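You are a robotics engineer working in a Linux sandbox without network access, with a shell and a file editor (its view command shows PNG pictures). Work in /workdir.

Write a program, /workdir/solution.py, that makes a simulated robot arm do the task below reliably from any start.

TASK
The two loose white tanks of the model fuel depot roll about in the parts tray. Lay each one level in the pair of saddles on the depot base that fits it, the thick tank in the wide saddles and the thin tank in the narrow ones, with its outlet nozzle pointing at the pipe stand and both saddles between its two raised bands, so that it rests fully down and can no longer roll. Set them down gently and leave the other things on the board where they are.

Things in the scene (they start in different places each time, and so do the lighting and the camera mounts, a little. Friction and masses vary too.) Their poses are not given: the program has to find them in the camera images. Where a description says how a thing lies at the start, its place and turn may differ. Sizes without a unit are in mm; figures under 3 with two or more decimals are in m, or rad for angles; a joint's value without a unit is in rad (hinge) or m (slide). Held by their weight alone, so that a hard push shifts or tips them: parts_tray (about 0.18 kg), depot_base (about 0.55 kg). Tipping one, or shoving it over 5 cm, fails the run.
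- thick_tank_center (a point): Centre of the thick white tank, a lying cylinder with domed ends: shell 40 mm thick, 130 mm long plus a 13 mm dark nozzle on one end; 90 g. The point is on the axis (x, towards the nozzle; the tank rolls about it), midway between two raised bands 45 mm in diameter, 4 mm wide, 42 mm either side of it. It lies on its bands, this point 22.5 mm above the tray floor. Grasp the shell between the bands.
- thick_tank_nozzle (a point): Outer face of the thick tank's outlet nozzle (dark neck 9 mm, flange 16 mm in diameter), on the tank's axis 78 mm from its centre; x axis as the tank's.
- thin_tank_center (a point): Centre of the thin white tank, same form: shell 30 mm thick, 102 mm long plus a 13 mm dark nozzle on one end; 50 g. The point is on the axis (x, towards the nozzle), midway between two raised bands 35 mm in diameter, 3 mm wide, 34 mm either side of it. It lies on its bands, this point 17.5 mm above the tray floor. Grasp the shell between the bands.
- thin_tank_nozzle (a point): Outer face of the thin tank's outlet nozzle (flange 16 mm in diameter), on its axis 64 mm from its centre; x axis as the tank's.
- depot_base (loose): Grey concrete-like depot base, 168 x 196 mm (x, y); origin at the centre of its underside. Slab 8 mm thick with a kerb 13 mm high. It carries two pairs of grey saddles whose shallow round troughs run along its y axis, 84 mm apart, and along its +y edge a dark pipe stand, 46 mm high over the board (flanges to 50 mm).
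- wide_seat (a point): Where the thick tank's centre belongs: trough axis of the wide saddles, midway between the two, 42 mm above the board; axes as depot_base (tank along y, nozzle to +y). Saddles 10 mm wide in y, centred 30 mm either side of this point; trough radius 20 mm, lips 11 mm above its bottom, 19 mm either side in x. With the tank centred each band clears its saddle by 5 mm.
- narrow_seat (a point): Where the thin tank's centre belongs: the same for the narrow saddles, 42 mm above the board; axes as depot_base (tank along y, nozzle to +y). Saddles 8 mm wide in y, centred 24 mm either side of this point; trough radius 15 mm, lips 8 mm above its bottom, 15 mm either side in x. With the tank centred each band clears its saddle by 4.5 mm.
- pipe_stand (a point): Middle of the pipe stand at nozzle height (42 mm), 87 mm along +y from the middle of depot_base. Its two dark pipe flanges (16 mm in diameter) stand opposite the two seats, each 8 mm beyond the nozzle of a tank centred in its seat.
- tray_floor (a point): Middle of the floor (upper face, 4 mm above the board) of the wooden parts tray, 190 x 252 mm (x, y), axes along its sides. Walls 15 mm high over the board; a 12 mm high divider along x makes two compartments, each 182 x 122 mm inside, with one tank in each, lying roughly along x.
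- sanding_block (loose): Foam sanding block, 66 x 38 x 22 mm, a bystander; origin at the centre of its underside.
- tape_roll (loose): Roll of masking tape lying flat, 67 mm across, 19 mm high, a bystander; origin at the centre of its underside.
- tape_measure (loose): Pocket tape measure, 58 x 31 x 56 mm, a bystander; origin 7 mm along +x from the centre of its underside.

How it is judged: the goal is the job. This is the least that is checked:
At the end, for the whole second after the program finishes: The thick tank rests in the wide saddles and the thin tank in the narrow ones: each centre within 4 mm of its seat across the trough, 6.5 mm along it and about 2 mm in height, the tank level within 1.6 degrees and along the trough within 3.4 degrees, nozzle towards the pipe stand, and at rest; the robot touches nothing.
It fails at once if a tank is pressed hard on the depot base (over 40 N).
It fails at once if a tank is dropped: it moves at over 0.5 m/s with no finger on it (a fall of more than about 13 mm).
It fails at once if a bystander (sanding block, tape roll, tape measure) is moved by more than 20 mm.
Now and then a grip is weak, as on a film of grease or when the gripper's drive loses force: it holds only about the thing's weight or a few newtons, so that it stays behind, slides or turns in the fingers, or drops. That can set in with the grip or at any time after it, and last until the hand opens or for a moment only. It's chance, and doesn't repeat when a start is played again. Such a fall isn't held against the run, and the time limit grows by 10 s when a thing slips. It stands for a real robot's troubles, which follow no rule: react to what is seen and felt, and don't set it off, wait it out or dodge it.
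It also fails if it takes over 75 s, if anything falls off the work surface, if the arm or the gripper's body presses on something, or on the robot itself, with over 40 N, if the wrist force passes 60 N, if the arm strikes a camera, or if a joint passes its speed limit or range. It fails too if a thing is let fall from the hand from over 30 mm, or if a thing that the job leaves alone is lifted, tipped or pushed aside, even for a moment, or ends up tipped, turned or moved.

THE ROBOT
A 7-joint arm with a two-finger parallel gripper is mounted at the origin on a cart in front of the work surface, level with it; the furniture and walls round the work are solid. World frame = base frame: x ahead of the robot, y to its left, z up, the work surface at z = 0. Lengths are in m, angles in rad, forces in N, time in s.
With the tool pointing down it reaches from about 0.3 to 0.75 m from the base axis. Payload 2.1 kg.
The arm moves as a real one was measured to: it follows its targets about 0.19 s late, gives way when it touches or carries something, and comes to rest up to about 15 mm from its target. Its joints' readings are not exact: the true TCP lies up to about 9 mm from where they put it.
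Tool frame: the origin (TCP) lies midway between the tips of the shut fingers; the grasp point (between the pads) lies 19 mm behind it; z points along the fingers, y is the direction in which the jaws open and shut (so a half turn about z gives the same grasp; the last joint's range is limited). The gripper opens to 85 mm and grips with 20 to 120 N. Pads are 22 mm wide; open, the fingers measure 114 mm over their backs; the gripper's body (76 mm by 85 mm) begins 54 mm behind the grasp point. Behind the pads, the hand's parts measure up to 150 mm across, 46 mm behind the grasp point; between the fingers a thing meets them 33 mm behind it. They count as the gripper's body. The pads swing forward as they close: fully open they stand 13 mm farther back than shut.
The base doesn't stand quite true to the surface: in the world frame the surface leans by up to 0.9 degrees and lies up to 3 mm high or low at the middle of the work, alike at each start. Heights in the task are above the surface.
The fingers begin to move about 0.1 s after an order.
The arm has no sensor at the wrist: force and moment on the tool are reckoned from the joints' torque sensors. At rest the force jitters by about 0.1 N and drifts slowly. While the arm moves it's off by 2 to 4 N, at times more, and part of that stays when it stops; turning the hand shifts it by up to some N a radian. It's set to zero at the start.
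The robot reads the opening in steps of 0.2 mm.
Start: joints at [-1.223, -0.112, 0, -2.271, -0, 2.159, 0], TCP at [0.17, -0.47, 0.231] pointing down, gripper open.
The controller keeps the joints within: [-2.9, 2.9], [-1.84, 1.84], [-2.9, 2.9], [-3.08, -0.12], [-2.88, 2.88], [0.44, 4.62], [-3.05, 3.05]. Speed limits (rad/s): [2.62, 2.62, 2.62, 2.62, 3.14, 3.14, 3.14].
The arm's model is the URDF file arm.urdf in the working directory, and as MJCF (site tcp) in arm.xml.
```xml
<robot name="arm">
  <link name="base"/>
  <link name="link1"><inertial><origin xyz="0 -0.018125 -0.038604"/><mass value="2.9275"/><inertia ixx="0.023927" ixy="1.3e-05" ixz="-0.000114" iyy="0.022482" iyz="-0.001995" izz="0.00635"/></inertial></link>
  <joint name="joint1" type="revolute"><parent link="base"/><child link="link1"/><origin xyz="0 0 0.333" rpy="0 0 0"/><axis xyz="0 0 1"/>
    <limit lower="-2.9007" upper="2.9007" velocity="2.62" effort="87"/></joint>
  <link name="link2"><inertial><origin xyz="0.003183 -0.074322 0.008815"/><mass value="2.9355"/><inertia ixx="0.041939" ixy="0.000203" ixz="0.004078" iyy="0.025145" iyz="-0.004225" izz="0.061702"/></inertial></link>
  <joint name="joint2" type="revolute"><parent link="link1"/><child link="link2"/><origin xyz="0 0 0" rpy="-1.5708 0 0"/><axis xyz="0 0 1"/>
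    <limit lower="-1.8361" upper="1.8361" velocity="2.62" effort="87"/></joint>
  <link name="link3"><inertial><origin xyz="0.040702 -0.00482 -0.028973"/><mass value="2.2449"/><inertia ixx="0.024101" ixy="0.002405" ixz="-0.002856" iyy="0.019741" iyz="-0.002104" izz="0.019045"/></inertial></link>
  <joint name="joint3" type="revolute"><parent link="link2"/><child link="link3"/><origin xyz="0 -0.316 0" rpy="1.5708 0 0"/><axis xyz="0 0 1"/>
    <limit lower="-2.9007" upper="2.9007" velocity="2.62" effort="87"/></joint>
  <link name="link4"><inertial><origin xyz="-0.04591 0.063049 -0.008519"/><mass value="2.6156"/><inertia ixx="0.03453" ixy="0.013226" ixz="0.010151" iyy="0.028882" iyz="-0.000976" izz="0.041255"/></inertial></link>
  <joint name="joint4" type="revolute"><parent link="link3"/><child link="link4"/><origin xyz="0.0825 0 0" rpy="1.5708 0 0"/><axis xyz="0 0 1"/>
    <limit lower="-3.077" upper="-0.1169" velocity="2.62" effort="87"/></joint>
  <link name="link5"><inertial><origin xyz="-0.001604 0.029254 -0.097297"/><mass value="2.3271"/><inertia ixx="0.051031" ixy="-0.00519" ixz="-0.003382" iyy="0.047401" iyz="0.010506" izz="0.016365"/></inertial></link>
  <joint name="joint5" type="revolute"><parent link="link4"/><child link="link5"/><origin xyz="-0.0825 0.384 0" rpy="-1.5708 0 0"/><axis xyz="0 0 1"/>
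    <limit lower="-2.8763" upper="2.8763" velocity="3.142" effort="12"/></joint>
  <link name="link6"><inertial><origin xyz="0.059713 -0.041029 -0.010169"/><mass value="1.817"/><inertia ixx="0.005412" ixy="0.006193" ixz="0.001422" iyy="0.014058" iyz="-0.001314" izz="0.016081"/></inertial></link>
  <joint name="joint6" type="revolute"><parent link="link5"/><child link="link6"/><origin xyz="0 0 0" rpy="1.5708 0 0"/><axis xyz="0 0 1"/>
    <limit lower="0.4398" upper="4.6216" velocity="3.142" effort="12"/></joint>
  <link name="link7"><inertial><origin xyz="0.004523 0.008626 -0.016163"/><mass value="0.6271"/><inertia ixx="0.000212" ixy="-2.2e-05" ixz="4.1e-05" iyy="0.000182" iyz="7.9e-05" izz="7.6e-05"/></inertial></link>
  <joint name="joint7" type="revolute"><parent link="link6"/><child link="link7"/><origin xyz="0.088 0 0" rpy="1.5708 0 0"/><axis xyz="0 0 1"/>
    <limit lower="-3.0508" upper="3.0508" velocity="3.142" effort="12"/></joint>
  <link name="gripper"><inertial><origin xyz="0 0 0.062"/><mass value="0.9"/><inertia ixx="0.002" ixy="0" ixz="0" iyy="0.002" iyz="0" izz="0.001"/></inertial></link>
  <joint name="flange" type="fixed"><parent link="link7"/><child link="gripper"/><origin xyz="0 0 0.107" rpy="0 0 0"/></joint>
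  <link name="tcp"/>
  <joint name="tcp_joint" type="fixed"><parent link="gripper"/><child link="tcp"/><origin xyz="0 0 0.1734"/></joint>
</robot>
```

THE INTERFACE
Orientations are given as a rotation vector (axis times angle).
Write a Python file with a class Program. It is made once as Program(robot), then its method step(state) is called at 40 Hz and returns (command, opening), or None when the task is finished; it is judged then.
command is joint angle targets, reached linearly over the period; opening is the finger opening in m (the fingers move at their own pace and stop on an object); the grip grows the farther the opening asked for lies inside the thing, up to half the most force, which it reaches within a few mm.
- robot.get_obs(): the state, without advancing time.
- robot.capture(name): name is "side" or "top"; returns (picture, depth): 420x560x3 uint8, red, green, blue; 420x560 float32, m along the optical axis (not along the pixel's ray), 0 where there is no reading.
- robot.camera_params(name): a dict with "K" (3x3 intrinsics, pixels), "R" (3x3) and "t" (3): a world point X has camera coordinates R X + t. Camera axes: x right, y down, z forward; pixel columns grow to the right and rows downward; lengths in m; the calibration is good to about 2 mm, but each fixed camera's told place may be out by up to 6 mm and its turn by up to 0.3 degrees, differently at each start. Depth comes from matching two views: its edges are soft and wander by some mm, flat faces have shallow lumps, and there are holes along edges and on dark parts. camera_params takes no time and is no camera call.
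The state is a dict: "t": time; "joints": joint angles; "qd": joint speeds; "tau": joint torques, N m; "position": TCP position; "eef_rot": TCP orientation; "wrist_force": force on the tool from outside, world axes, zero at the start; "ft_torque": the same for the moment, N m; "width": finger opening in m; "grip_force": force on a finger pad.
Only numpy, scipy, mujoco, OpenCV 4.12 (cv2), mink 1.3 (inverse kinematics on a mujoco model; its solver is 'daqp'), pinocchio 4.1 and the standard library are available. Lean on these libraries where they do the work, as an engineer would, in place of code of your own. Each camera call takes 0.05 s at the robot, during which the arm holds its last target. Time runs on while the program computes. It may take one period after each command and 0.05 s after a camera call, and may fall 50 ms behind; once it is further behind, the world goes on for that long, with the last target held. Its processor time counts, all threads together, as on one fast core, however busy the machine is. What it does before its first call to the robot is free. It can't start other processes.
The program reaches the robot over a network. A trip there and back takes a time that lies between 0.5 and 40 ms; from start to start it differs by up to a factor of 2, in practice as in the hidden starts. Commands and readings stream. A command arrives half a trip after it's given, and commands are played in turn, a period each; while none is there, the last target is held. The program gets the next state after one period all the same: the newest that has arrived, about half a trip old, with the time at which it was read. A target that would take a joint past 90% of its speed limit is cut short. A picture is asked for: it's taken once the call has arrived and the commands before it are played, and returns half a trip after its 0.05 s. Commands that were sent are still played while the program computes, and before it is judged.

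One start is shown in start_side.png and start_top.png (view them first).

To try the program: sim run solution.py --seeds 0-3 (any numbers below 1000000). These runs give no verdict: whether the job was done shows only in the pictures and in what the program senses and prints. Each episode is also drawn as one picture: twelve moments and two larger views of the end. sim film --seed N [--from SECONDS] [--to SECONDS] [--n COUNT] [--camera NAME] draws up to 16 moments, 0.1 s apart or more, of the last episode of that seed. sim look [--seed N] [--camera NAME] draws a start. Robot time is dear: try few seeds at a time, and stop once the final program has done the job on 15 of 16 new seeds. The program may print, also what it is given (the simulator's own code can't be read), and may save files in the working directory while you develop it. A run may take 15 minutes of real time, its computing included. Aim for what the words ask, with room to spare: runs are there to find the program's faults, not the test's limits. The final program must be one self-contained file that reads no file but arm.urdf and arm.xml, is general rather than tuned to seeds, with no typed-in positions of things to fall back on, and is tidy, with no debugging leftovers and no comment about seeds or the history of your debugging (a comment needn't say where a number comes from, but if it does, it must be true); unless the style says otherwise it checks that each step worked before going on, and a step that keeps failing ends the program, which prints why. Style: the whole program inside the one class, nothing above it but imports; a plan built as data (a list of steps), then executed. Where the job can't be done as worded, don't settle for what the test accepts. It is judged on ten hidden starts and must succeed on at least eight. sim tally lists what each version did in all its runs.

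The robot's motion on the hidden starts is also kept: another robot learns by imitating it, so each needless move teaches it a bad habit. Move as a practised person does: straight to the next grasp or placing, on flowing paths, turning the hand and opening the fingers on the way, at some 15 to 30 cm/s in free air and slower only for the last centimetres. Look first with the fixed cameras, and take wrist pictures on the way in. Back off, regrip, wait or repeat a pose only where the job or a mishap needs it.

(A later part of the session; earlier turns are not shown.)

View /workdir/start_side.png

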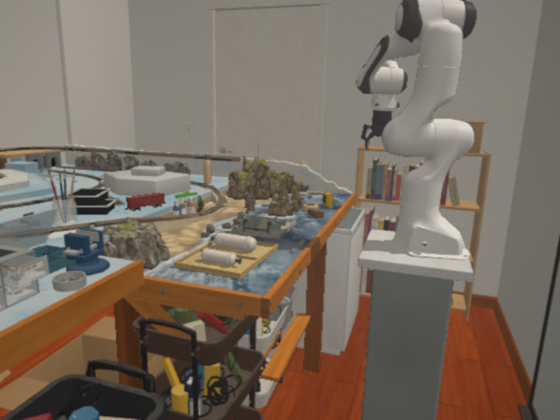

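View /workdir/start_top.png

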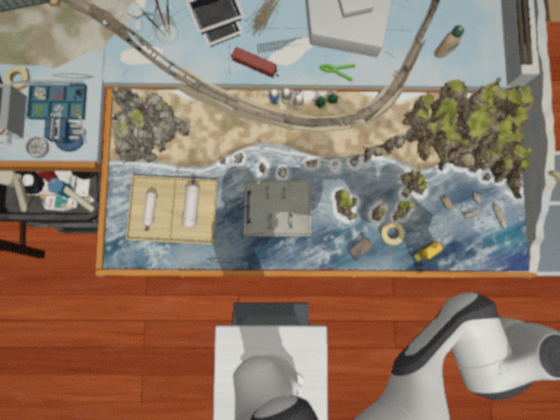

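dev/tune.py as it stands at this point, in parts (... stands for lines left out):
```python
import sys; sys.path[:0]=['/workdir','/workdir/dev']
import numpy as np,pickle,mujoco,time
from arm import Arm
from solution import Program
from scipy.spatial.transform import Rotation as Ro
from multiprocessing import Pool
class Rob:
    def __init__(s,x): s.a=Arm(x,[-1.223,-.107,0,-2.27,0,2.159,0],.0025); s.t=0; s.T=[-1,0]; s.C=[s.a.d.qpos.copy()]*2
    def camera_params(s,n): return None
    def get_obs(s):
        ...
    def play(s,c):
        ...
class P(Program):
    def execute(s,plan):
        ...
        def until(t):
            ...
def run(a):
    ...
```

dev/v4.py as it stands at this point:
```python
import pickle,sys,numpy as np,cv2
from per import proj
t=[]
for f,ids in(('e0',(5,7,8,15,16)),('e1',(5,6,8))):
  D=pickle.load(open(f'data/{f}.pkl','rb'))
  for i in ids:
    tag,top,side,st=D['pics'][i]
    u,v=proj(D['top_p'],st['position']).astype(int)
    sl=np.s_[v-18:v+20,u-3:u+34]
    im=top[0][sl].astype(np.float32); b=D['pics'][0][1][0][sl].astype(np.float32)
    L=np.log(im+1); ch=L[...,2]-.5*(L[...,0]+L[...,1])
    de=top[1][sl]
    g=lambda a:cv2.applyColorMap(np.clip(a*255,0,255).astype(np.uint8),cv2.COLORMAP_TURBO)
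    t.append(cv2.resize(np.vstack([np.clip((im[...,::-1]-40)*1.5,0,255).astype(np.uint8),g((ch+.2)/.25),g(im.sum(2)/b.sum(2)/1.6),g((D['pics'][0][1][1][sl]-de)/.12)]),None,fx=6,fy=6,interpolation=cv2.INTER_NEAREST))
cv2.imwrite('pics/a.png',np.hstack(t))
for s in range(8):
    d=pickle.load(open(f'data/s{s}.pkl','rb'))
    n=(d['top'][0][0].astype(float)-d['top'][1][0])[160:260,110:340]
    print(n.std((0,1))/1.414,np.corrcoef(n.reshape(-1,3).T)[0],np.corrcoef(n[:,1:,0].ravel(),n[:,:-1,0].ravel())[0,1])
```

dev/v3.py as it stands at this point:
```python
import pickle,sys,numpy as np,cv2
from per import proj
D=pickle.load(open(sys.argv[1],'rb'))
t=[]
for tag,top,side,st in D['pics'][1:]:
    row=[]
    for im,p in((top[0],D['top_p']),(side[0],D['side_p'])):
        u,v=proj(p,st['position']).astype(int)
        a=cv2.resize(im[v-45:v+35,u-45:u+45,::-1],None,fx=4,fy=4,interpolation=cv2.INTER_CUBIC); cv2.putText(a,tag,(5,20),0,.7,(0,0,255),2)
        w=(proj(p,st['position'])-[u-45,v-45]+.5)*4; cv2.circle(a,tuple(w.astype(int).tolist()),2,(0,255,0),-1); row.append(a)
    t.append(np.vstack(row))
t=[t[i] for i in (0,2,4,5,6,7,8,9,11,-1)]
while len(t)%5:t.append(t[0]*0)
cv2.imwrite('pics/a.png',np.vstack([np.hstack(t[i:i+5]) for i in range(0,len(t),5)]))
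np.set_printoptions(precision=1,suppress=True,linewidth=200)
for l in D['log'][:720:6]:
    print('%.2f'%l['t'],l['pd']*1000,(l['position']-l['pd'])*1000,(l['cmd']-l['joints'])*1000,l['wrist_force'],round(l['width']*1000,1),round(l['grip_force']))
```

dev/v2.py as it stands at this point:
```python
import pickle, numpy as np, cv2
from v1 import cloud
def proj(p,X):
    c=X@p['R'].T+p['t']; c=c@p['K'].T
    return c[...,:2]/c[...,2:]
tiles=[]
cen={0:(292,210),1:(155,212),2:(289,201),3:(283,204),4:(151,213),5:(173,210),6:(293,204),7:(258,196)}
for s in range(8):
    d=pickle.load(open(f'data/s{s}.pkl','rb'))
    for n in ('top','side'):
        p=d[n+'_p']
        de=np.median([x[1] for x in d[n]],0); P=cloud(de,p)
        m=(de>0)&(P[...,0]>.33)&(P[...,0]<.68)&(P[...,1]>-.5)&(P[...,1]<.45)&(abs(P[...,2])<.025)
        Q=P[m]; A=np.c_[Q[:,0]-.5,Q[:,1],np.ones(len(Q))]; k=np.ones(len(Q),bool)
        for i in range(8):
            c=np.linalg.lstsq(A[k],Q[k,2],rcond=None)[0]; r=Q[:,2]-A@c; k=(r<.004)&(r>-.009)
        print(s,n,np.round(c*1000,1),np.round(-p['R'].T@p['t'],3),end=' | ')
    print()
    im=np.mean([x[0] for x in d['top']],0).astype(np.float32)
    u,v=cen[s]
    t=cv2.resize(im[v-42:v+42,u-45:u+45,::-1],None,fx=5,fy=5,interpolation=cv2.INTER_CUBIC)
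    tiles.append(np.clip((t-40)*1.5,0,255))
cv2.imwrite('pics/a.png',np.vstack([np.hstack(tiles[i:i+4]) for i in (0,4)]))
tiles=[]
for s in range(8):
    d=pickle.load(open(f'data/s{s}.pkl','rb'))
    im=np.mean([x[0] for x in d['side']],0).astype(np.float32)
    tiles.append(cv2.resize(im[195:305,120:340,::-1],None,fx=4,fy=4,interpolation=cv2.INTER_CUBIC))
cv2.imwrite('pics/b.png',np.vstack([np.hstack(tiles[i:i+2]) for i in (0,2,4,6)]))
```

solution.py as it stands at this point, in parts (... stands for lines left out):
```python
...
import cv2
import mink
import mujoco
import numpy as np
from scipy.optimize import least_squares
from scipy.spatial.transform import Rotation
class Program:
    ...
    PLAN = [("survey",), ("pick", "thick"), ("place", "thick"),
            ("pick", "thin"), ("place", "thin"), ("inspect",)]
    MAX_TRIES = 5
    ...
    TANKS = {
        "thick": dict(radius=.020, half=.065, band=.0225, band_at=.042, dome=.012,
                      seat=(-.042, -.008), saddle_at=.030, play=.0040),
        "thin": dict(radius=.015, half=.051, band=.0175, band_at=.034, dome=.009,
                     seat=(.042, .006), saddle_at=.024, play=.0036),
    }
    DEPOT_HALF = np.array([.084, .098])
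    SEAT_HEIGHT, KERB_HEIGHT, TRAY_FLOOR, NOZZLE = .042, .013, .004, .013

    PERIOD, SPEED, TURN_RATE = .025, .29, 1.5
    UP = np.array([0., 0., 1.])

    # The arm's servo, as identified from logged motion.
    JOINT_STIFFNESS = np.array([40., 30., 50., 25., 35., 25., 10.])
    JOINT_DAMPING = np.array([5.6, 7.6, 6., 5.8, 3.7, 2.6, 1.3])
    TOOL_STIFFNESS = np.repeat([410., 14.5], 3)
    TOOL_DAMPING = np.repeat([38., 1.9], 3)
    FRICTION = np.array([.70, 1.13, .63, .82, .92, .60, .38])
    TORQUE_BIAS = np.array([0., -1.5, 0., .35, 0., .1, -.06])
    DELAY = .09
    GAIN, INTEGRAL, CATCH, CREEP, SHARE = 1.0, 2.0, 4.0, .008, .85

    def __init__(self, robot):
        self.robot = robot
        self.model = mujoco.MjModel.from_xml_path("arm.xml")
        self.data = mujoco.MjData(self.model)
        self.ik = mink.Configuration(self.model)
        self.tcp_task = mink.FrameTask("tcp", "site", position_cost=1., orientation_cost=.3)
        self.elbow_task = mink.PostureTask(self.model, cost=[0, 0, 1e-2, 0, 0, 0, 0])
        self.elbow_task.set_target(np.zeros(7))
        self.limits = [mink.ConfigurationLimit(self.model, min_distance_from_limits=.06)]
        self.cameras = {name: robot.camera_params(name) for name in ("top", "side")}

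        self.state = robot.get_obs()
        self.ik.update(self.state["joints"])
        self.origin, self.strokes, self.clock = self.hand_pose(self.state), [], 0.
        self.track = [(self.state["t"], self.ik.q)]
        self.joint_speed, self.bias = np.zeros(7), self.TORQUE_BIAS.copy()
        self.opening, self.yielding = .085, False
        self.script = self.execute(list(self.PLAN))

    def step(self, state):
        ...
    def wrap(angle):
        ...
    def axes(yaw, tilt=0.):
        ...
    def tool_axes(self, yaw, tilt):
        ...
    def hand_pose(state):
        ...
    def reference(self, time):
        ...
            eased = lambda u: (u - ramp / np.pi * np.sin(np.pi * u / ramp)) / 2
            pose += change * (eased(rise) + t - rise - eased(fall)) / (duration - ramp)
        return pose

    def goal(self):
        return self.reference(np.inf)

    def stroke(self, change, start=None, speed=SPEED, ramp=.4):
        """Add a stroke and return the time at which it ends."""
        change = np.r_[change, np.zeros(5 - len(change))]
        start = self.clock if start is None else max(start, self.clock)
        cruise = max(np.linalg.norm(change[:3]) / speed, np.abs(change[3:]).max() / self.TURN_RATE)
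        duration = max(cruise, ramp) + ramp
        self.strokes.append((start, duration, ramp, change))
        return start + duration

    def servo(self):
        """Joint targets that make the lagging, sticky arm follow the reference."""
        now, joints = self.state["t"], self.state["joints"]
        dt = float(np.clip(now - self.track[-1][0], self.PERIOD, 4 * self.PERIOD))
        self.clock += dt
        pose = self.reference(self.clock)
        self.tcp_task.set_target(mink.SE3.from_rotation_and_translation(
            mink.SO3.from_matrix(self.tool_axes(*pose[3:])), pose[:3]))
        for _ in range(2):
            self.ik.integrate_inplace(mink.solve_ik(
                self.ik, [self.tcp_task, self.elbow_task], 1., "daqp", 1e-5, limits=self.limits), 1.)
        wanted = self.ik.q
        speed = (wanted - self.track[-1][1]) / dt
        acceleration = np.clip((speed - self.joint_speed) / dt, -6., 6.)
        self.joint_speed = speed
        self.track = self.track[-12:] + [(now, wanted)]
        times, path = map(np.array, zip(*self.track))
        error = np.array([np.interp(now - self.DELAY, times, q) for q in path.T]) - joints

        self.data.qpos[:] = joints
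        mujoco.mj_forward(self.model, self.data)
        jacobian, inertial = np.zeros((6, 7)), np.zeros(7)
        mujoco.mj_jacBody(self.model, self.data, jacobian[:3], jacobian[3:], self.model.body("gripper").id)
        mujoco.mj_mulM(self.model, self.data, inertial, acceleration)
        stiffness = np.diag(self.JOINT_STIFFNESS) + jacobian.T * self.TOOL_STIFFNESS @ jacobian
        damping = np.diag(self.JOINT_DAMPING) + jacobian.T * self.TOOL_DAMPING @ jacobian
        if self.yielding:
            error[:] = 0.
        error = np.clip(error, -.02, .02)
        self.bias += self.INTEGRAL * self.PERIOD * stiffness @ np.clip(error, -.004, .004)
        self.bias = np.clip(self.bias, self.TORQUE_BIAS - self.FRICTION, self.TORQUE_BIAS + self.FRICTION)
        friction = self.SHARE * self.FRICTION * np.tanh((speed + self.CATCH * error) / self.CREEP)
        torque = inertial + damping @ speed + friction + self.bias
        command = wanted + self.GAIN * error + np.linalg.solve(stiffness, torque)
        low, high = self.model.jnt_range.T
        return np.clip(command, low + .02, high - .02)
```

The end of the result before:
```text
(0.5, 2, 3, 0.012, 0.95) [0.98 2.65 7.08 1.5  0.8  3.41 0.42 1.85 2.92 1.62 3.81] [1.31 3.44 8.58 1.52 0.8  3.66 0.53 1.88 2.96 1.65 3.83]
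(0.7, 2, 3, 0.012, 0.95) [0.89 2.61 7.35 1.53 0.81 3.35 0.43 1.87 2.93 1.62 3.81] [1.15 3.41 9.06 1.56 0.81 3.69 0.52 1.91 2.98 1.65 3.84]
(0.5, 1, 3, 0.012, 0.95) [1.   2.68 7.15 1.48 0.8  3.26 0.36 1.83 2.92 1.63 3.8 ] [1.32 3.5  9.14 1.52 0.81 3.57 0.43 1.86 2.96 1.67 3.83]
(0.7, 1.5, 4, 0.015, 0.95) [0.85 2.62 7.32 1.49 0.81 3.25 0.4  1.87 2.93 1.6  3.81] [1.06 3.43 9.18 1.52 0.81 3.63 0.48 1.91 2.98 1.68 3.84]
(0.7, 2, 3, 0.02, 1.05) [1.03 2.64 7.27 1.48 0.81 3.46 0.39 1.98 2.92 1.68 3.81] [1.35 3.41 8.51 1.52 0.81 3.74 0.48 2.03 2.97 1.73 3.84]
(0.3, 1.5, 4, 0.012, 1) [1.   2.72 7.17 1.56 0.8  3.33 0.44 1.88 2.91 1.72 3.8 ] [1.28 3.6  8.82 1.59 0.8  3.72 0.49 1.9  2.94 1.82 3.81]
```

```bash
cd /workdir; python - <<'E'
s=open('solution.py').read()
s=s.replace("1.0, 2.0, 4.0, .008, .85",".7, 1.5, 4., .015, .95").replace(".025, .29, 1.5",".025, .29, 1.2").replace("speed=SPEED, ramp=.4)","speed=SPEED, ramp=.45)")
s=s.replace("""        acceleration = np.clip((speed - self.joint_speed) / dt, -6., 6.)
""","""        self.joint_acceleration += .5 * (np.clip((speed - self.joint_speed) / dt, -4., 4.)
                                         - self.joint_acceleration)
""").replace("inertial, acceleration)","inertial, self.joint_acceleration)")
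s=s.replace("""        self.joint_speed, self.bias = np.zeros(7), self.TORQUE_BIAS.copy()
""","""        self.joint_speed, self.joint_acceleration = np.zeros(7), np.zeros(7)
        self.bias, self.command = self.TORQUE_BIAS.copy(), self.ik.q
""")
s=s.replace("""        return np.clip(command, low + .02, high - .02)
""","""        reach = self.MAX_JOINT_SPEED * self.PERIOD
        self.command = np.clip(np.clip(command, self.command - reach, self.command + reach), low + .02, high - .02)
        return self.command
""").replace("    DELAY = .09\n","    DELAY = .09\n    MAX_JOINT_SPEED = np.array([2.1, 2.1, 2.1, 2.1, 2.6, 2.6, 2.6])\n")
s+='''
    # ------------------------------------------------------------------ pictures

    def project(self, points, camera="top"):
        c = self.cameras[camera]
        pixels = (points @ c["R"].T + c["t"]) @ c["K"].T
        return pixels[..., :2] / pixels[..., 2:] + c.get("shift", 0.)

    def eye(self, camera="top"):
        return -self.cameras[camera]["R"].T @ self.cameras[camera]["t"]

    @staticmethod
    def sample(image, pixels, method=cv2.INTER_LINEAR):
        return cv2.remap(image, pixels.astype(np.float32), None, method, borderMode=cv2.BORDER_REPLICATE)

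    def cloud(self, depth):
        c = self.cameras["top"]
        rows, columns = np.indices(depth.shape)
        rays = np.dstack([columns, rows, np.ones(depth.shape)]) @ np.linalg.inv(c["K"]).T @ c["R"]
        return self.eye() + rays * depth[..., None]

    def above_board(self, xy, height):
        xy = np.asarray(xy)
        return np.concatenate([xy, (xy @ self.board[:2] + self.board[2] + height)[..., None]], -1)

    def fit_board(self, depth):
        """The board's plane, z = a x + b y + c, and each pixel's rise per unit of depth."""
        cloud = self.cloud(depth)
        near = (cloud[..., 0] > .3) & (np.hypot(cloud[..., 0], cloud[..., 1]) < .75)
        points = cloud[near & (np.abs(cloud[..., 2]) < .03)][::3]
        design, flat = np.c_[points[:, :2], np.ones(len(points))], np.ones(len(points), bool)
        for _ in range(8):
            self.board = np.linalg.lstsq(design[flat], points[flat, 2], rcond=None)[0]
            flat = np.abs(points[:, 2] - design @ self.board + .002) < .0065
        normal = np.r_[-self.board[:2], 1.]
        self.eye_height = self.eye() @ normal - self.board[2]
        self.rise = ((self.cloud(np.ones_like(depth)) - self.eye()) @ normal).astype(np.float32)

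    def heights(self, depth):
        """Height over the board in each pixel of the top camera; holes are filled from around."""
        valid = (depth > 0).astype(np.float32)
        height = (np.float32(self.eye_height) + self.rise * depth) * valid
        around = cv2.blur(height, (5, 5)) / np.maximum(cv2.blur(valid, (5, 5)), 1e-3)
        return np.where(depth > 0, height, around)

    def look_down(self):
        image, depth = self.robot.capture("top")
        return image.astype(np.float32), self.heights(depth)

    def plan_view(self, step, height):
        """A grid over the board within reach: its xy, and its pixels in the top camera."""
        xy = np.stack(np.meshgrid(np.arange(.25, .76, step), np.arange(-.6, .6, step), indexing="ij"), -1)
        return xy, self.project(self.above_board(xy, height))

    # ------------------------------------------------------------------ finding the depot

    def find_depot(self, image, height):
        """Match the pattern of dark pipe stand and saddles on a plain slab: (x, y, yaw) or None."""
        xy, pixels = self.plan_view(.005, .025)
        grey = self.sample(cv2.GaussianBlur(image.mean(2), (0, 0), 1.), pixels)
        level = self.sample(height, pixels)
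        low = cv2.blur(((level > 0) & (level < .05)).astype(np.float32), (29, 29)) > .85
        grid = np.stack(np.meshgrid(*[np.arange(-24, 25) * .005] * 2, indexing="ij"), -1)
        best = (.55, None)
        for yaw in np.radians(np.arange(0, 180, 6)):
            x, y = np.moveaxis(grid @ self.axes(yaw)[:2, :2], -1, 0)
            inside = ((np.abs(x) < .076) & (np.abs(y) < .094)).astype(np.float32)
            dark = np.exp(-((y - .085) / .007) ** 2) * (np.abs(x) < .05)
            for tank in self.TANKS.values():
                along = np.abs(y - tank["seat"][1]) - tank["saddle_at"]
                dark += .35 * np.exp(-(along / .007) ** 2) * (np.abs(x - tank["seat"][0]) < tank["radius"])
            pattern = inside * (np.average(dark, weights=inside) - dark)
            pattern = (pattern / np.linalg.norm(pattern)).astype(np.float32)
            spread = cv2.filter2D(grey ** 2, -1, inside) - cv2.filter2D(grey, -1, inside) ** 2 / inside.sum()
            scale = low / np.sqrt(np.maximum(spread, 0) + 9 * inside.sum())
            for turn, kernel in ((0., pattern), (np.pi, cv2.flip(pattern, -1))):
                match = cv2.filter2D(grey, -1, kernel) * scale
                if match.max() > best[0]:
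                    best = (match.max(), np.r_[xy.reshape(-1, 2)[match.argmax()], yaw + turn])
        return None if best[1] is None else self.fit_depot(image, height, best[1])

    def fit_depot(self, image, height, pose):
        """Refine the depot's pose on the change of hue along its outline, which shadows leave alone."""
        pose, outward = pose.copy(), np.linspace(-.012, .012, 49)
        for _ in range(3):
            rows = []
            for axis, sign in ((0, 1), (0, -1), (1, 1), (1, -1)):
                frame = self.axes(pose[2])[:2, :2]
                normal, tangent = sign * frame[:, axis], frame[:, 1 - axis]
                middle = pose[:2] + normal * self.DEPOT_HALF[axis]
                level = 0. if (self.eye()[:2] - middle) @ normal > 0 else self.KERB_HEIGHT
                along = np.linspace(-1, 1, 48) * (self.DEPOT_HALF[1 - axis] - .008)
                xy = middle + along[:, None, None] * tangent + outward[:, None] * normal
                pixels = self.project(self.above_board(xy, level))
                profiles = self.sample(image, pixels).reshape(6, 8, -1, 3).mean(1) + 1
                hidden = self.sample(height, pixels).reshape(6, -1).max(1) > .1
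                for profile, lever in zip(profiles[~hidden], along.reshape(6, 8).mean(1)[~hidden]):
                    slab = profile[:8].mean(0) / np.linalg.norm(profile[:8].mean(0))
                    hue = profile / (profile @ slab)[:, None] - slab
                    beyond = hue[-14:-6].mean(0)
                    change = hue @ beyond / (np.linalg.norm(beyond) + 1e-9)
                    slope = np.gradient(cv2.GaussianBlur(change[None], (0, 0), 2)[0])
                    peak = 6 + slope[6:-6].argmax()
                    mass = np.maximum(slope - slope[peak] / 2, 0) * (np.abs(outward - outward[peak]) < .005)
                    turning = lever * (normal[1] * tangent[0] - normal[0] * tangent[1])
                    rows.append(np.clip(slope[peak] / .004, 0, 1)
                                * np.r_[normal, turning, 1., mass @ outward / (mass.sum() + 1e-9)])
            if len(rows) < 16:
                return None
            rows = np.array(rows)
            pose += least_squares(lambda x: rows[:, :4] @ x - rows[:, 4], np.zeros(4), loss="soft_l1",
                                  f_scale=.0005, x_scale=.001).x[:3]
        return pose

    def seat(self, name):
        """Centre and heading of a tank that lies in its saddles."""
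        xy = self.depot[:2] + self.axes(self.depot[2])[:2, :2] @ self.TANKS[name]["seat"]
        return self.above_board(xy, self.SEAT_HEIGHT), self.wrap(self.depot[2] + np.pi / 2)

    # ------------------------------------------------------------------ finding the tanks

    def spot_tanks(self, image, height):
        """Rough (xy, heading) of each tank in view: a colourless ridge of the right size."""
        step = .004
        xy, pixels = self.plan_view(step, .03)
        colour, level = self.sample(image, pixels) + 1, self.sample(cv2.blur(height, (3, 3)), pixels)
        ridge = cv2.morphologyEx(np.clip(level, 0., .1), cv2.MORPH_TOPHAT, np.ones((17, 17), np.uint8))
        pale = np.clip((colour.min(2) / colour.max(2) - .68) / .1, 0, 1) * np.clip(colour.mean(2) / 30 - 2.2, 0, 1)
        evidence = np.clip(ridge / .012 - .6, 0, 1) * pale * (level < .1)
        grid = np.stack(np.meshgrid(*[np.arange(-21, 22) * step] * 2, indexing="ij"), -1)
        spots = {}
        for name, tank in self.TANKS.items():
            def outside(points, yaw):
                along, across = np.moveaxis(np.abs(points @ self.axes(yaw)[:2, :2]), -1, 0)
                return np.hypot(np.maximum(along - tank["half"] + tank["radius"], 0), across) - tank["radius"]

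            best = (.42, None)
            for yaw in np.radians(np.arange(0, 180, 6)):
                gap = outside(grid, yaw)
                core, ring = gap < 0, (gap > .005) & (gap < .016)
                match = cv2.filter2D(evidence, -1, core / core.sum() - .9 * ring / ring.sum())
                if match.max() > best[0]:
                    best = (match.max(), (xy.reshape(-1, 2)[match.argmax()], yaw))
            self.dbg.append((name, round(float(best[0]), 2)))
            if best[1] is not None:
                spots[name] = centre, yaw = best[1]
                evidence[outside(xy - centre, yaw) < .008] = 0
        return spots

    def render_tank(self, tank, centre, frame, grid):
        """Ray-cast a tank onto a fine grid in its own xy plane: cover of the shell and of the
        nozzle, and the terms of the shell's normal that its shading is made of."""
        points = np.dstack([grid, np.zeros(grid.shape[:2])])
        ray = (self.eye() - centre) @ frame
        ray /= np.linalg.norm(ray)
        radius, barrel, tip = tank["radius"], tank["half"] - tank["dome"], tank["half"] + self.NOZZLE
        # Middle, semi-axis along the tank (infinite for a cylinder), radius, half length, dark.
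        parts = [(0., np.inf, radius, barrel, False), (tip - .01, np.inf, .0045, .01, True),
                 (tip - .002, np.inf, .008, .002, True)]
        for side in (-1, 1):
            parts += [(side * barrel, tank["dome"], radius, tank["dome"], False),
                      (side * tank["band_at"], np.inf, tank["band"], radius / 10, False)]
        nearest = np.full(grid.shape[:2], -np.inf)
        normal, dark = np.zeros(points.shape), np.zeros(nearest.shape, bool)
        for middle, semi, across, half, is_dark in parts:
            size = np.array([semi, across, across])
            start, direction = (points - [middle, 0, 0]) / size, ray / size
            b = start @ direction / (direction @ direction)
            square = b * b - (np.einsum("ijk,ijk->ij", start, start) - 1) / (direction @ direction)
            distance = np.sqrt(np.maximum(square, 0)) - b
            hit = (square > 0) & (distance > nearest) & (np.abs(grid[..., 0] + distance * ray[0] - middle) <= half)
            nearest[hit], dark[hit] = distance[hit], is_dark
            normal[hit] = (start[hit] + distance[hit, None] * direction) / size
        shell = np.isfinite(nearest) & ~dark
        x, y, z = np.moveaxis(normal @ frame.T, -1, 0) / (np.linalg.norm(normal, axis=2) + 1e-9)
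        return np.dstack([dark, shell, shell * x, shell * y, shell * z, shell * x * x, shell * y * y])

    def fit_tank(self, name, image, height, centre, yaw, pitch=0., held=False, backdrop=None):
        """Slide a drawing of the tank over the top picture until it explains it best.

        Both the tank and what is behind it may lie in the arm's shadow, so each neighbourhood
        takes whichever of the four lit or shaded pairings suits it. Of a held tank only the tail
        end shows. Without a backdrop the tank is taken to lie on plain, lit ground.
        Returns its centre, heading, and the share of the picture there that is left unexplained.
        """
        tank, step, frame = self.TANKS[name], .002, self.axes(yaw, -pitch)
        along = np.arange(-tank["half"] - .024, -.01 if held else tank["half"] + .032, step / 2)
        across = np.arange(-tank["radius"] - .022, tank["radius"] + .022, step / 2)
        fine = np.stack(np.meshgrid(along, across, indexing="ij"), -1)
        pixel = np.linalg.norm(self.eye() - centre) / self.cameras["top"]["K"][0, 0]
        layers = cv2.GaussianBlur(self.render_tank(tank, centre, frame, fine).astype(np.float32), (0, 0),
                                  self.BLUR * pixel / (step / 2), borderType=cv2.BORDER_REPLICATE)
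        pixels = self.project(centre + fine[::2, ::2] @ frame[:, :2].T)
        seen = self.sample(image, pixels, cv2.INTER_CUBIC)
        top = centre[2] - self.above_board(centre[:2], 0.)[2] + abs(np.sin(pitch)) * tank["half"] + tank["band"]
        clear = cv2.erode((self.sample(height, pixels) < top + .04).astype(np.float32), np.ones((5, 5)))
        if backdrop is None:
            behind, shade = np.broadcast_to(np.median(seen, (0, 1)), seen.shape), .6
        else:
            behind, shade = self.sample(backdrop, pixels, cv2.INTER_CUBIC), self.shadow_depth(image, height)
        shading = self.shading
        if shading is None:
            white = np.percentile(seen[layers[::2, ::2, 1] > .9], 75, axis=0)
            shading = np.outer([.65, 0, 0, .35, 0, 0], white)
        drawing = np.dstack([layers[..., 1:] @ shading, layers[..., 1], layers[..., 0], layers[..., 4]]).astype(np.float32)
        white = (shading[0] + shading[3]).astype(np.float32)
        # Brightness is modelled less exactly than hue, so it weighs less.
        metric = np.float32([[1 / 24, 1 / 24, 1 / 24], [1 / 6, 0, -1 / 6], [1 / 10, -1 / 5, 1 / 10]]).T
        seen_m, behind_m, white_m = seen @ metric, behind.astype(np.float32) @ metric, white @ metric
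        drawing[..., :3] = drawing[..., :3] @ metric
        dark_m, ones = np.float32([55, 56, 58]) @ metric, np.ones(3, np.float32)

        def placed(shift, source):
            turn = self.axes(shift[2])[:2, :2].T if shift[2] else np.eye(2)
            corner = (turn @ (fine[0, 0] - shift[:2]) - fine[0, 0]) / (step / 2)
            warp = np.c_[2 * turn[::-1, ::-1], corner[::-1]]
            return cv2.warpAffine(source, warp, seen.shape[1::-1], borderMode=cv2.BORDER_REPLICATE,
                                  flags=cv2.INTER_LINEAR | cv2.WARP_INVERSE_MAP)

        def misfit(shift):
            d = placed(shift, drawing)
            ground = (1 - d[..., 3:4] - d[..., 4:5]) * behind_m
            rest = seen_m - d[..., 4:5] * dark_m
            shells = (d[..., :3], (.8 * d[..., 3:4] + .2 * d[..., 5:6]) * (shade * white_m))
            errors = [np.square(rest - shell - lit * ground) @ ones for shell in shells for lit in (1., shade)]
            errors = cv2.blur(np.dstack([e / (e + 2) for e in errors]), (3, 3))
            return np.minimum(np.minimum(errors[..., 0], errors[..., 1]), np.minimum(errors[..., 2], errors[..., 3]))

        def cost(shift):
            return float(np.vdot(misfit(shift), clear))

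        span = np.arange(-4, 5) * .004 if held else np.arange(-2, 3) * .004
        shift = min((np.array([a, b, 0.]) for a in span for b in span), key=cost)
        lowest, moves = cost(shift), np.diag([1., 1., 20.])[:2 if held else 3]
        for size in (.002, .001, .0004):
            for _ in range(5):
                trials = [shift + size * move for move in (*moves, *-moves)]
                costs = [cost(trial) for trial in trials]
                if min(costs) >= lowest:
                    break
                shift, lowest = trials[np.argmin(costs)], min(costs)
        layers = placed(shift, layers)
        cover = layers[..., 0] + layers[..., 1]
        near = cv2.dilate((cover > .3).astype(np.float32), np.ones((5, 5))) * clear
        self.dbgim.append((seen, placed(shift, drawing)[..., :3] @ np.linalg.inv(metric) + (1 - cover[..., None]) * behind, misfit(shift) * clear, cover))
        solid = (layers[..., 1] > .75) & (clear > 0)
        return dict(centre=centre + frame[:, :2] @ shift[:2], yaw=self.wrap(yaw + shift[2]), pitch=pitch, cost=lowest / max(clear.sum(), 1),
                    misfit=float(np.vdot(misfit(shift), near) / max(near.sum(), 1)),
                    showing=float(np.vdot(cover, clear) * step ** 2 / (2 * tank["radius"])),
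                    terms=layers[solid][:, 1:], colours=(seen - (1 - cover[..., None]) * behind)[solid])

    def shadow_depth(self, image, height):
        """How much light is left in the arm's shadow, from unchanged ground that has darkened."""
        ratio = image[::2, ::2].sum(2) / (self.backdrop[::2, ::2].sum(2) + 1)
        darkened = (np.abs(height[::2, ::2]) < .02) & (ratio < .85) & (ratio > .3)
        darkened = cv2.erode(darkened.astype(np.uint8), np.ones((3, 3))) > 0
        return float(np.median(ratio[darkened])) if darkened.sum() > 20 else .6
'''
s=s.replace("    PERIOD, SPEED,","    BLUR = 1.0\n    PERIOD, SPEED,")
open('solution.py','w').write(s)
E
cat > dev/t1.py <<'E'
import sys; sys.path[:0]=['/workdir','/workdir/dev']
import numpy as np,pickle,cv2,time
from solution import Program
np.set_printoptions(precision=1,suppress=True,linewidth=200)
def mk(d):
    p=Program.__new__(Program); p.cameras={n:dict(d[n+'_p']) for n in('top','side')}; p.dbg=[];p.dbgim=[];p.shading=None; return p
def sheet(L,f,z=4):
    T=[]
    for seen,dr,mf,cov in L:
        b=lambda a:cv2.resize(np.clip((a-30)*1.3,0,255).astype(np.uint8)[...,::-1],None,fx=z,fy=z,interpolation=cv2.INTER_CUBIC)
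        a=b(seen); c,_=cv2.findContours((cv2.resize(cov,None,fx=z,fy=z)>.5).astype(np.uint8),cv2.RETR_LIST,cv2.CHAIN_APPROX_NONE)
        for k in c:
            for x,y in k[::4,0]: a[y,x]=(0,0,255)
        T.append(np.hstack([a,b(dr),b(np.dstack([mf*200+30]*3))]))
    h=max(t.shape[0] for t in T); w=max(t.shape[1] for t in T); n=max(1,1900//(w+4))
    T=[np.pad(t,((0,h+4-t.shape[0]),(0,w+4-t.shape[1]),(0,0))) for t in T]
    while len(T)%n: T.append(T[0]*0)
    cv2.imwrite(f,np.vstack([np.hstack(T[i:i+n]) for i in range(0,len(T),n)]))
def init(p,im,de):
    im=im.astype(np.float32); p.fit_board(de); H=p.heights(de); t0=time.time()
    p.depot=p.find_depot(im,H); t1=time.time(); sp=p.spot_tanks(im,H); t2=time.time()
    F={n:min((p.fit_tank(n,im,H,p.above_board(xy,.004+p.TANKS[n]['band']),y+k) for k in(0,np.pi)),key=lambda f:f['cost']) for n,(xy,y) in sp.items()}
    for it in range(2):
        p.shading=np.linalg.lstsq(np.vstack([f['terms'] for f in F.values()]),np.vstack([f['colours'] for f in F.values()]),rcond=None)[0]
        G={n:p.fit_tank(n,im,H,f['centre'],f['yaw']) for n,f in F.items()}
        if V: print('  ',[((G[n]['centre']-F[n]['centre'])*1000,round(np.degrees(G[n]['yaw']),1),round(G[n]['misfit'],2)) for n in F])
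        F=G
    if V: print(p.depot*1000,p.dbg,t1-t0,t2-t1,time.time()-t2,p.shading[:,1])
    return F
V=1
if __name__=='__main__':
  cv2.setNumThreads(1)
  L=[]
  for s in range(8):
    d=pickle.load(open(f'data/s{s}.pkl','rb')); p=mk(d); init(p,*d['top'][0]); L+=p.dbgim[-2:]
  sheet(L,'pics/a.png',3)
  V=0
  for blur,dome in((.8,.6),(1,.6),(1.2,.6),(1,.45),(1,.75),(1,.95)):
    Program.BLUR=blur; o=[]
    for t in Program.TANKS.values(): t['dome']=dome*t['radius']
    for s in range(8):
        d=pickle.load(open(f'data/s{s}.pkl','rb')); p=mk(d); o.append([f['misfit'] for f in init(p,*d['top'][0]).values()])
    print(blur,dome,np.mean(o,0)*100)
E
OMP_NUM_THREADS=1 python dev/t1.py
```

View /workdir/pics/a.png

```text
   [(array([ 0.1, -1. ,  0. ]), np.float64(-176.3), 0.28), (array([ 0. , -0.4,  0. ]), np.float64(5.3), 0.34)]
   [(array([ 0. , -0.4,  0. ]), np.float64(-176.3), 0.27), (array([ 0.1, -0.6,  0. ]), np.float64(5.3), 0.33)]
[ 475.3  -35.6 6074.7] [('thick', 0.98), ('thin', 0.87)] 0.2456836700439453 0.12471270561218262 0.1632251739501953 [ 48.1  -3.2   6.5 163.8  57.2  43.1]
   [(array([-0.5,  1.1,  0. ]), np.float64(174.5), 0.33), (array([-0.4,  0.4,  0. ]), np.float64(4.6), 0.29)]
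   [(array([-0.4,  0.4,  0. ]), np.float64(174.5), 0.32), (array([-0. ,  0.4,  0. ]), np.float64(4.1), 0.29)]
[439.3 353.7 203.6] [('thick', 0.96), ('thin', 0.89)] 0.25057101249694824 0.12500262260437012 0.14795994758605957 [119.2   5.3 -12.1  88.    3.1 -12.3]
   [(array([-0.4, -0. ,  0. ]), np.float64(-178.2), 0.39), (array([-1. , -0.1,  0. ]), np.float64(-178.9), 0.42)]
   [(array([0., 0., 0.]), np.float64(-178.2), 0.39), (array([ 0.4, -0.4,  0. ]), np.float64(-178.9), 0.41)]
[ 487.8  -38.6 6159.4] [('thick', 0.95), ('thin', 0.8)] 0.24486446380615234 0.12488508224487305 0.153090238571167 [-25.2   3.1  19.7 244.5 106.2  80.8]
   [(array([ 0. , -0.4,  0. ]), np.float64(1.4), 0.31), (array([-0.1, -0.4,  0. ]), np.float64(170.8), 0.3)]
   [(array([ 0. , -0.4,  0. ]), np.float64(1.4), 0.31), (array([0., 0., 0.]), np.float64(170.8), 0.29)]
[473.9 -18.7  60.8] [('thick', 0.97), ('thin', 0.92)] 0.24759602546691895 0.12420153617858887 0.16009187698364258 [ 52.5  -4.4   0.6 164.2  40.8  21.3]
   [(array([ 0.3, -0.6,  0. ]), np.float64(-7.4), 0.23), (array([0.4, 0.4, 0. ]), np.float64(180.0), 0.28)]
   [(array([-0.1, -0.4,  0. ]), np.float64(-7.9), 0.22), (array([0., 0., 0.]), np.float64(180.0), 0.26)]
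[479.5 358.8  39.8] [('thick', 0.93), ('thin', 0.87)] 0.2368793487548828 0.12726902961730957 0.15742802619934082 [-50.3  10.   -4.6 252.6 144.2 137.2]
   [(array([0.2, 1. , 0. ]), np.float64(167.3), 0.27), (array([ 0.6, -1.6,  0. ]), np.float64(166.6), 0.32)]
   [(array([0.1, 0.4, 0. ]), np.float64(167.3), 0.28), (array([0., 0., 0.]), np.float64(166.6), 0.31)]
[ 470.8  310.2 6184.8] [('thick', 0.94), ('thin', 0.9)] 0.23413872718811035 0.12409329414367676 0.1636190414428711 [-101.1  -13.3   -1.5  301.2  183.8  171.5]
   [(array([-0.4,  0.1,  0. ]), np.float64(169.8), 0.26), (array([ 0.4, -0.1,  0. ]), np.float64(168.7), 0.25)]
   [(array([0., 0., 0.]), np.float64(169.8), 0.26), (array([0., 0., 0.]), np.float64(168.7), 0.25)]
[470.1 -62.5 -48.3] [('thick', 0.93), ('thin', 0.93)] 0.2449047565460205 0.13231301307678223 0.13875865936279297 [-178.1   -0.9    2.9  358.2  217.9  202.1]
   [(array([-0.6, -0. ,  0. ]), np.float64(2.8), 0.27), (array([ 0.4, -0.4,  0. ]), np.float64(-177.2), 0.32)]
   [(array([0., 0., 0.]), np.float64(2.8), 0.27), (array([0., 0., 0.]), np.float64(-177.2), 0.33)]
[ 495.    27.9 6187.9] [('thick', 0.98), ('thin', 0.96)] 0.24227237701416016 0.12563800811767578 0.15464186668395996 [-226.    -4.     0.3  414.9  263.8  242.4]
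0.8 0.6 [26.8 28.8]
1 0.6 [29.  30.9]
1.2 0.6 [31.4 34.1]
1 0.45 [30.1 31.8]
1 0.75 [28.5 30.6]
1 0.95 [28.9 31. ]
```

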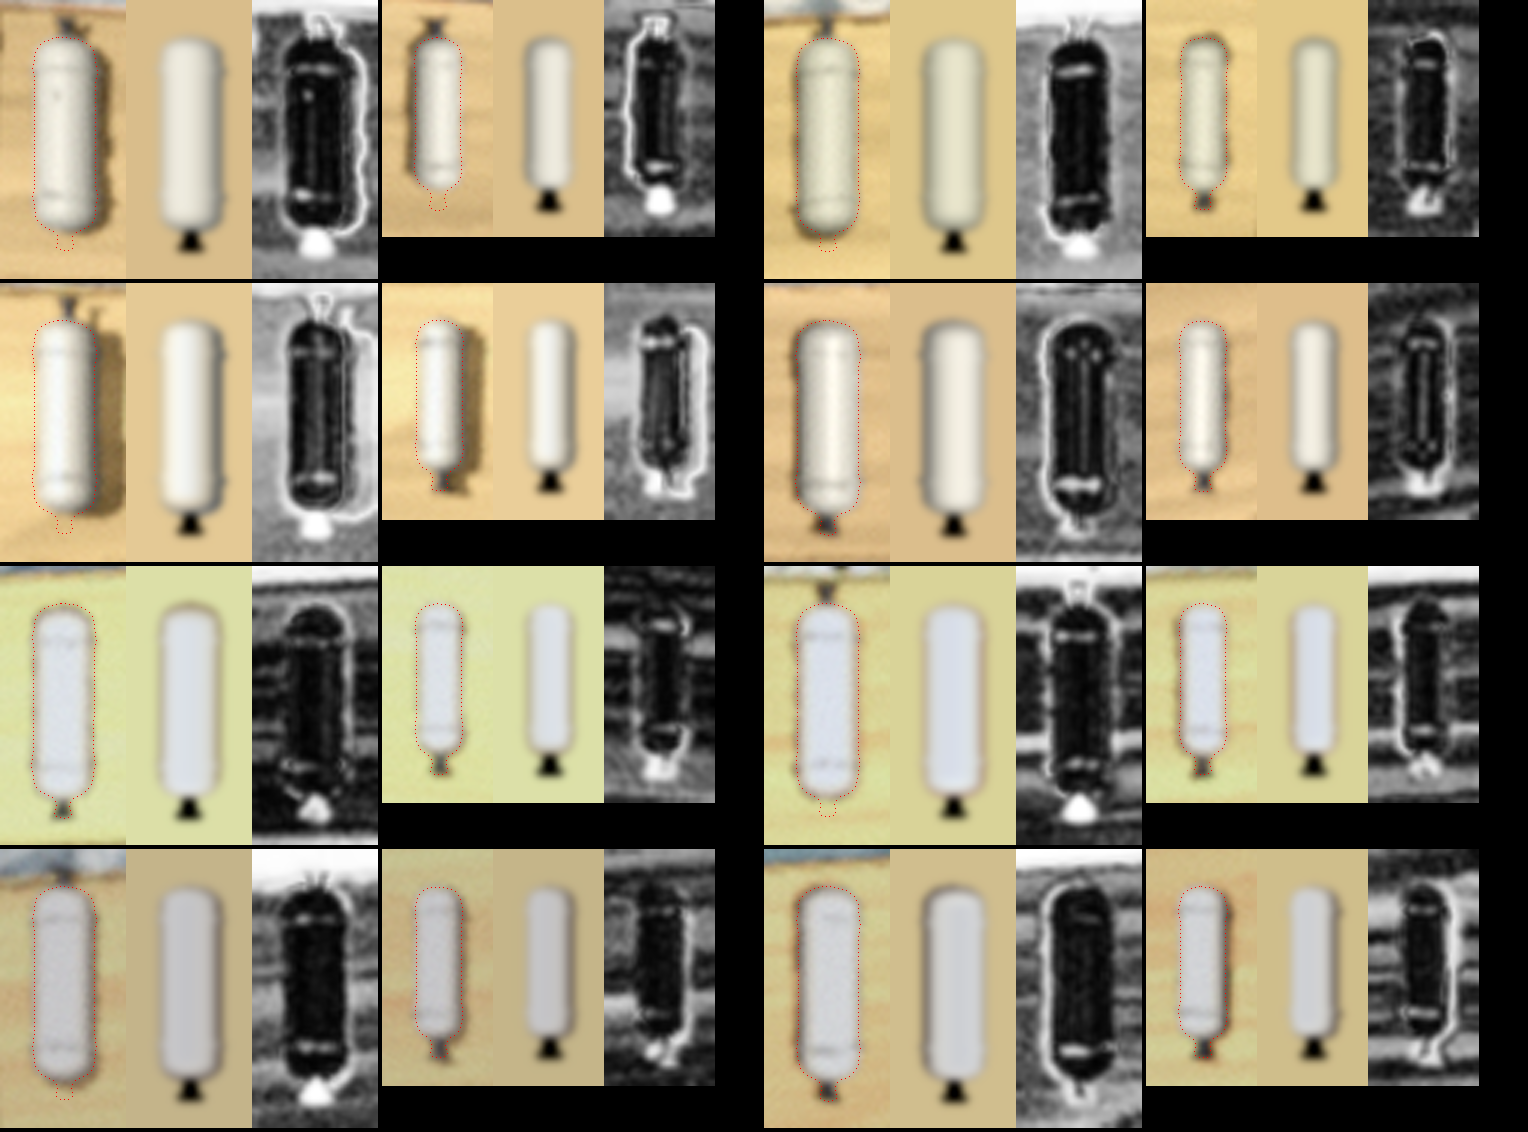

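```bash
cd /workdir; python - <<'E'
s=open('solution.py').read()
s=s.replace('''along = np.arange(-tank["half"] - .024, -.01 if held else tank["half"] + .032, step / 2)''','''along = np.arange(-tank["half"] - .024, -.01 if held else tank["half"] + .0245, step / 2)''')
s=s.replace('''np.arange(-tank["radius"] - .022, tank["radius"] + .022, step / 2)''','''np.arange(-tank["radius"] - .022, tank["radius"] + .0225, step / 2)''')
s=s.replace("np.float32([55, 56, 58]) @ metric","self.DARK * white_m").replace("BLUR = 1.0","BLUR, DARK = .75, .38").replace("dome=.012","dome=.015").replace("dome=.009","dome=.0112")
open('solution.py','w').write(s)
s=open('dev/t1.py').read()
s=s.replace("""    F={n:min((p.fit_tank(n,im,H,p.above_board(xy,.004+p.TANKS[n]['band']),y+k) for k in(0,np.pi)),key=lambda f:f['cost']) for n,(xy,y) in sp.items()}
""","""    F={n:sorted((p.fit_tank(n,im,H,p.above_board(xy,.004+p.TANKS[n]['band']),y+k) for k in(0,np.pi)),key=lambda f:f['cost']) for n,(xy,y) in sp.items()}
    if V: print([(round(np.degrees(a['yaw'])),round(1000*(b['cost']-a['cost']))) for a,b in F.values()])
    F={n:f[0] for n,f in F.items()}
""").replace("if V: print('  '","if V>1: print('  '").replace("if V: print(p.depot","if V>1: print(p.depot")
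s=s[:s.index("  for blur,dome")]+"""  for blur,dome,dark in((.55,.75,.38),(.65,.75,.38),(.75,.75,.38),(.9,.75,.38),(.65,.6,.38),(.65,.9,.38),(.65,.75,.3),(.65,.75,.45)):
    Program.BLUR=blur; Program.DARK=dark; o=[]
    for t in Program.TANKS.values(): t['dome']=dome*t['radius']
    for s in range(8):
        d=pickle.load(open(f'data/s{s}.pkl','rb')); p=mk(d); o.append(np.mean([f['cost'] for f in init(p,*d['top'][0]).values()]))
    print(blur,dome,dark,np.array(o)*1000,np.mean(o))
"""
open('dev/t1.py','w').write(s)
E
cat > dev/t2.py <<'E'
from t1 import *
import t1; t1.V=0
from scipy.spatial.transform import Rotation as Ro
L=[]
for f in('e0','e1'):
    D=pickle.load(open(f'data/{f}.pkl','rb')); p=mk(D); init(p,*D['pics'][0][1]); p.backdrop=D['pics'][0][1][0].astype(np.float32)
    for i,(tag,top,side,st) in enumerate(D['pics']):
        if tag not in('high','lean0','lean25','hover','down'): continue
        n='thick' if i<10 else 'thin'; R=Ro.from_rotvec(st['eef_rot']); c=st['position']-R.apply([0,0,.006]); c[2]+=p.above_board(c[:2],0.)[2]+.003
        a=R.apply([np.cos(.26),0,np.sin(.26)]) if n=='thick' else R.apply([-np.cos(.26),0,np.sin(.26)])
        im=top[0].astype(np.float32); H=p.heights(top[1]); t0=time.time()
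        r=p.fit_tank(n,im,H,c,np.arctan2(a[1],a[0]),np.arcsin(a[2]),True,p.backdrop); L.append(p.dbgim[-1])
        print(f,tag,(r['centre']-c)*1000,round(r['misfit'],2),round(r['showing']*1000),round(p.shadow_depth(im,H),2),round(time.time()-t0,3),round(np.degrees(r['pitch'])))
sheet(L,'pics/b.png',4)
E
export OMP_NUM_THREADS=1; python dev/t1.py; python dev/t2.py
```

View /workdir/pics/b.png

```text
[(3, 15), (-174, 12)]
[(-5, 6), (5, 20)]
[(2, 3), (-175, 17)]
[(1, 14), (171, 26)]
[(-8, 10), (-179, 21)]
[(-13, 11), (167, 19)]
[(-10, 10), (169, 23)]
[(2, 9), (-177, 24)]
0.55 0.75 0.38 [359.2 334.4 524.8 287.7 237.  317.2 336.  356.9] 0.34415
0.65 0.75 0.38 [357.9 333.9 526.5 282.  234.7 313.8 330.8 355.5] 0.34190106
0.75 0.75 0.38 [359.3 336.8 527.3 282.3 236.8 314.6 328.1 354.8] 0.34250766
0.9 0.75 0.38 [365.6 348.5 530.9 288.7 244.2 320.9 329.5 357.2] 0.34819752
0.65 0.6 0.38 [359.4 334.7 530.  289.3 235.5 315.  331.7 356.3] 0.34397215
0.65 0.9 0.38 [358.6 340.2 524.8 283.9 239.9 318.8 336.6 359.7] 0.34531617
0.65 0.75 0.3 [359.5 335.9 525.1 282.2 235.4 313.9 332.2 356.5] 0.34258518
0.65 0.75 0.45 [357.6 333.2 526.2 282.1 234.  313.5 330.  356.4] 0.34161448
e0 high [-7.1 -1.7  1.8] 0.4 45 0.54 0.02 -30
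e0 lean0 [ 3.6  7.1 -2.2] 0.12 0 0.53 0.019 -16
e0 lean25 [-6.2 -5.5  5.2] 0.34 67 0.55 0.019 -38
e0 hover [-5.2 -2.5  2. ] 0.41 37 0.53 0.019 -30
e0 down [-7.6 -2.6  2.2] 0.37 33 0.54 0.021 -29
e0 high [-3.9 -0.9  1. ] 0.33 18 0.52 0.017 -30
e0 lean0 [  8.7 -17.5   4.2] 0.0 0 0.53 0.016 -15
e0 lean25 [-6.9 -1.1  1.9] 0.38 47 0.52 0.018 -38
e0 hover [-4.2 -0.5  0.8] 0.27 9 0.53 0.017 -30
e0 down [-3.  -1.5  1.1] 0.32 14 0.52 0.018 -29
e1 high [-12.2   6.9  -5.4] 0.32 50 0.6 0.021 -30
e1 lean0 [-12.   10.9  -3.9] 0.32 41 0.6 0.02 -16
e1 lean25 [-12.1   4.2  -5.2] 0.33 57 0.6 0.019 -39
e1 hover [-11.8   7.6  -5.7] 0.35 49 0.6 0.02 -30
e1 down [-12.4   8.1  -5.8] 0.33 48 0.6 0.019 -29
```

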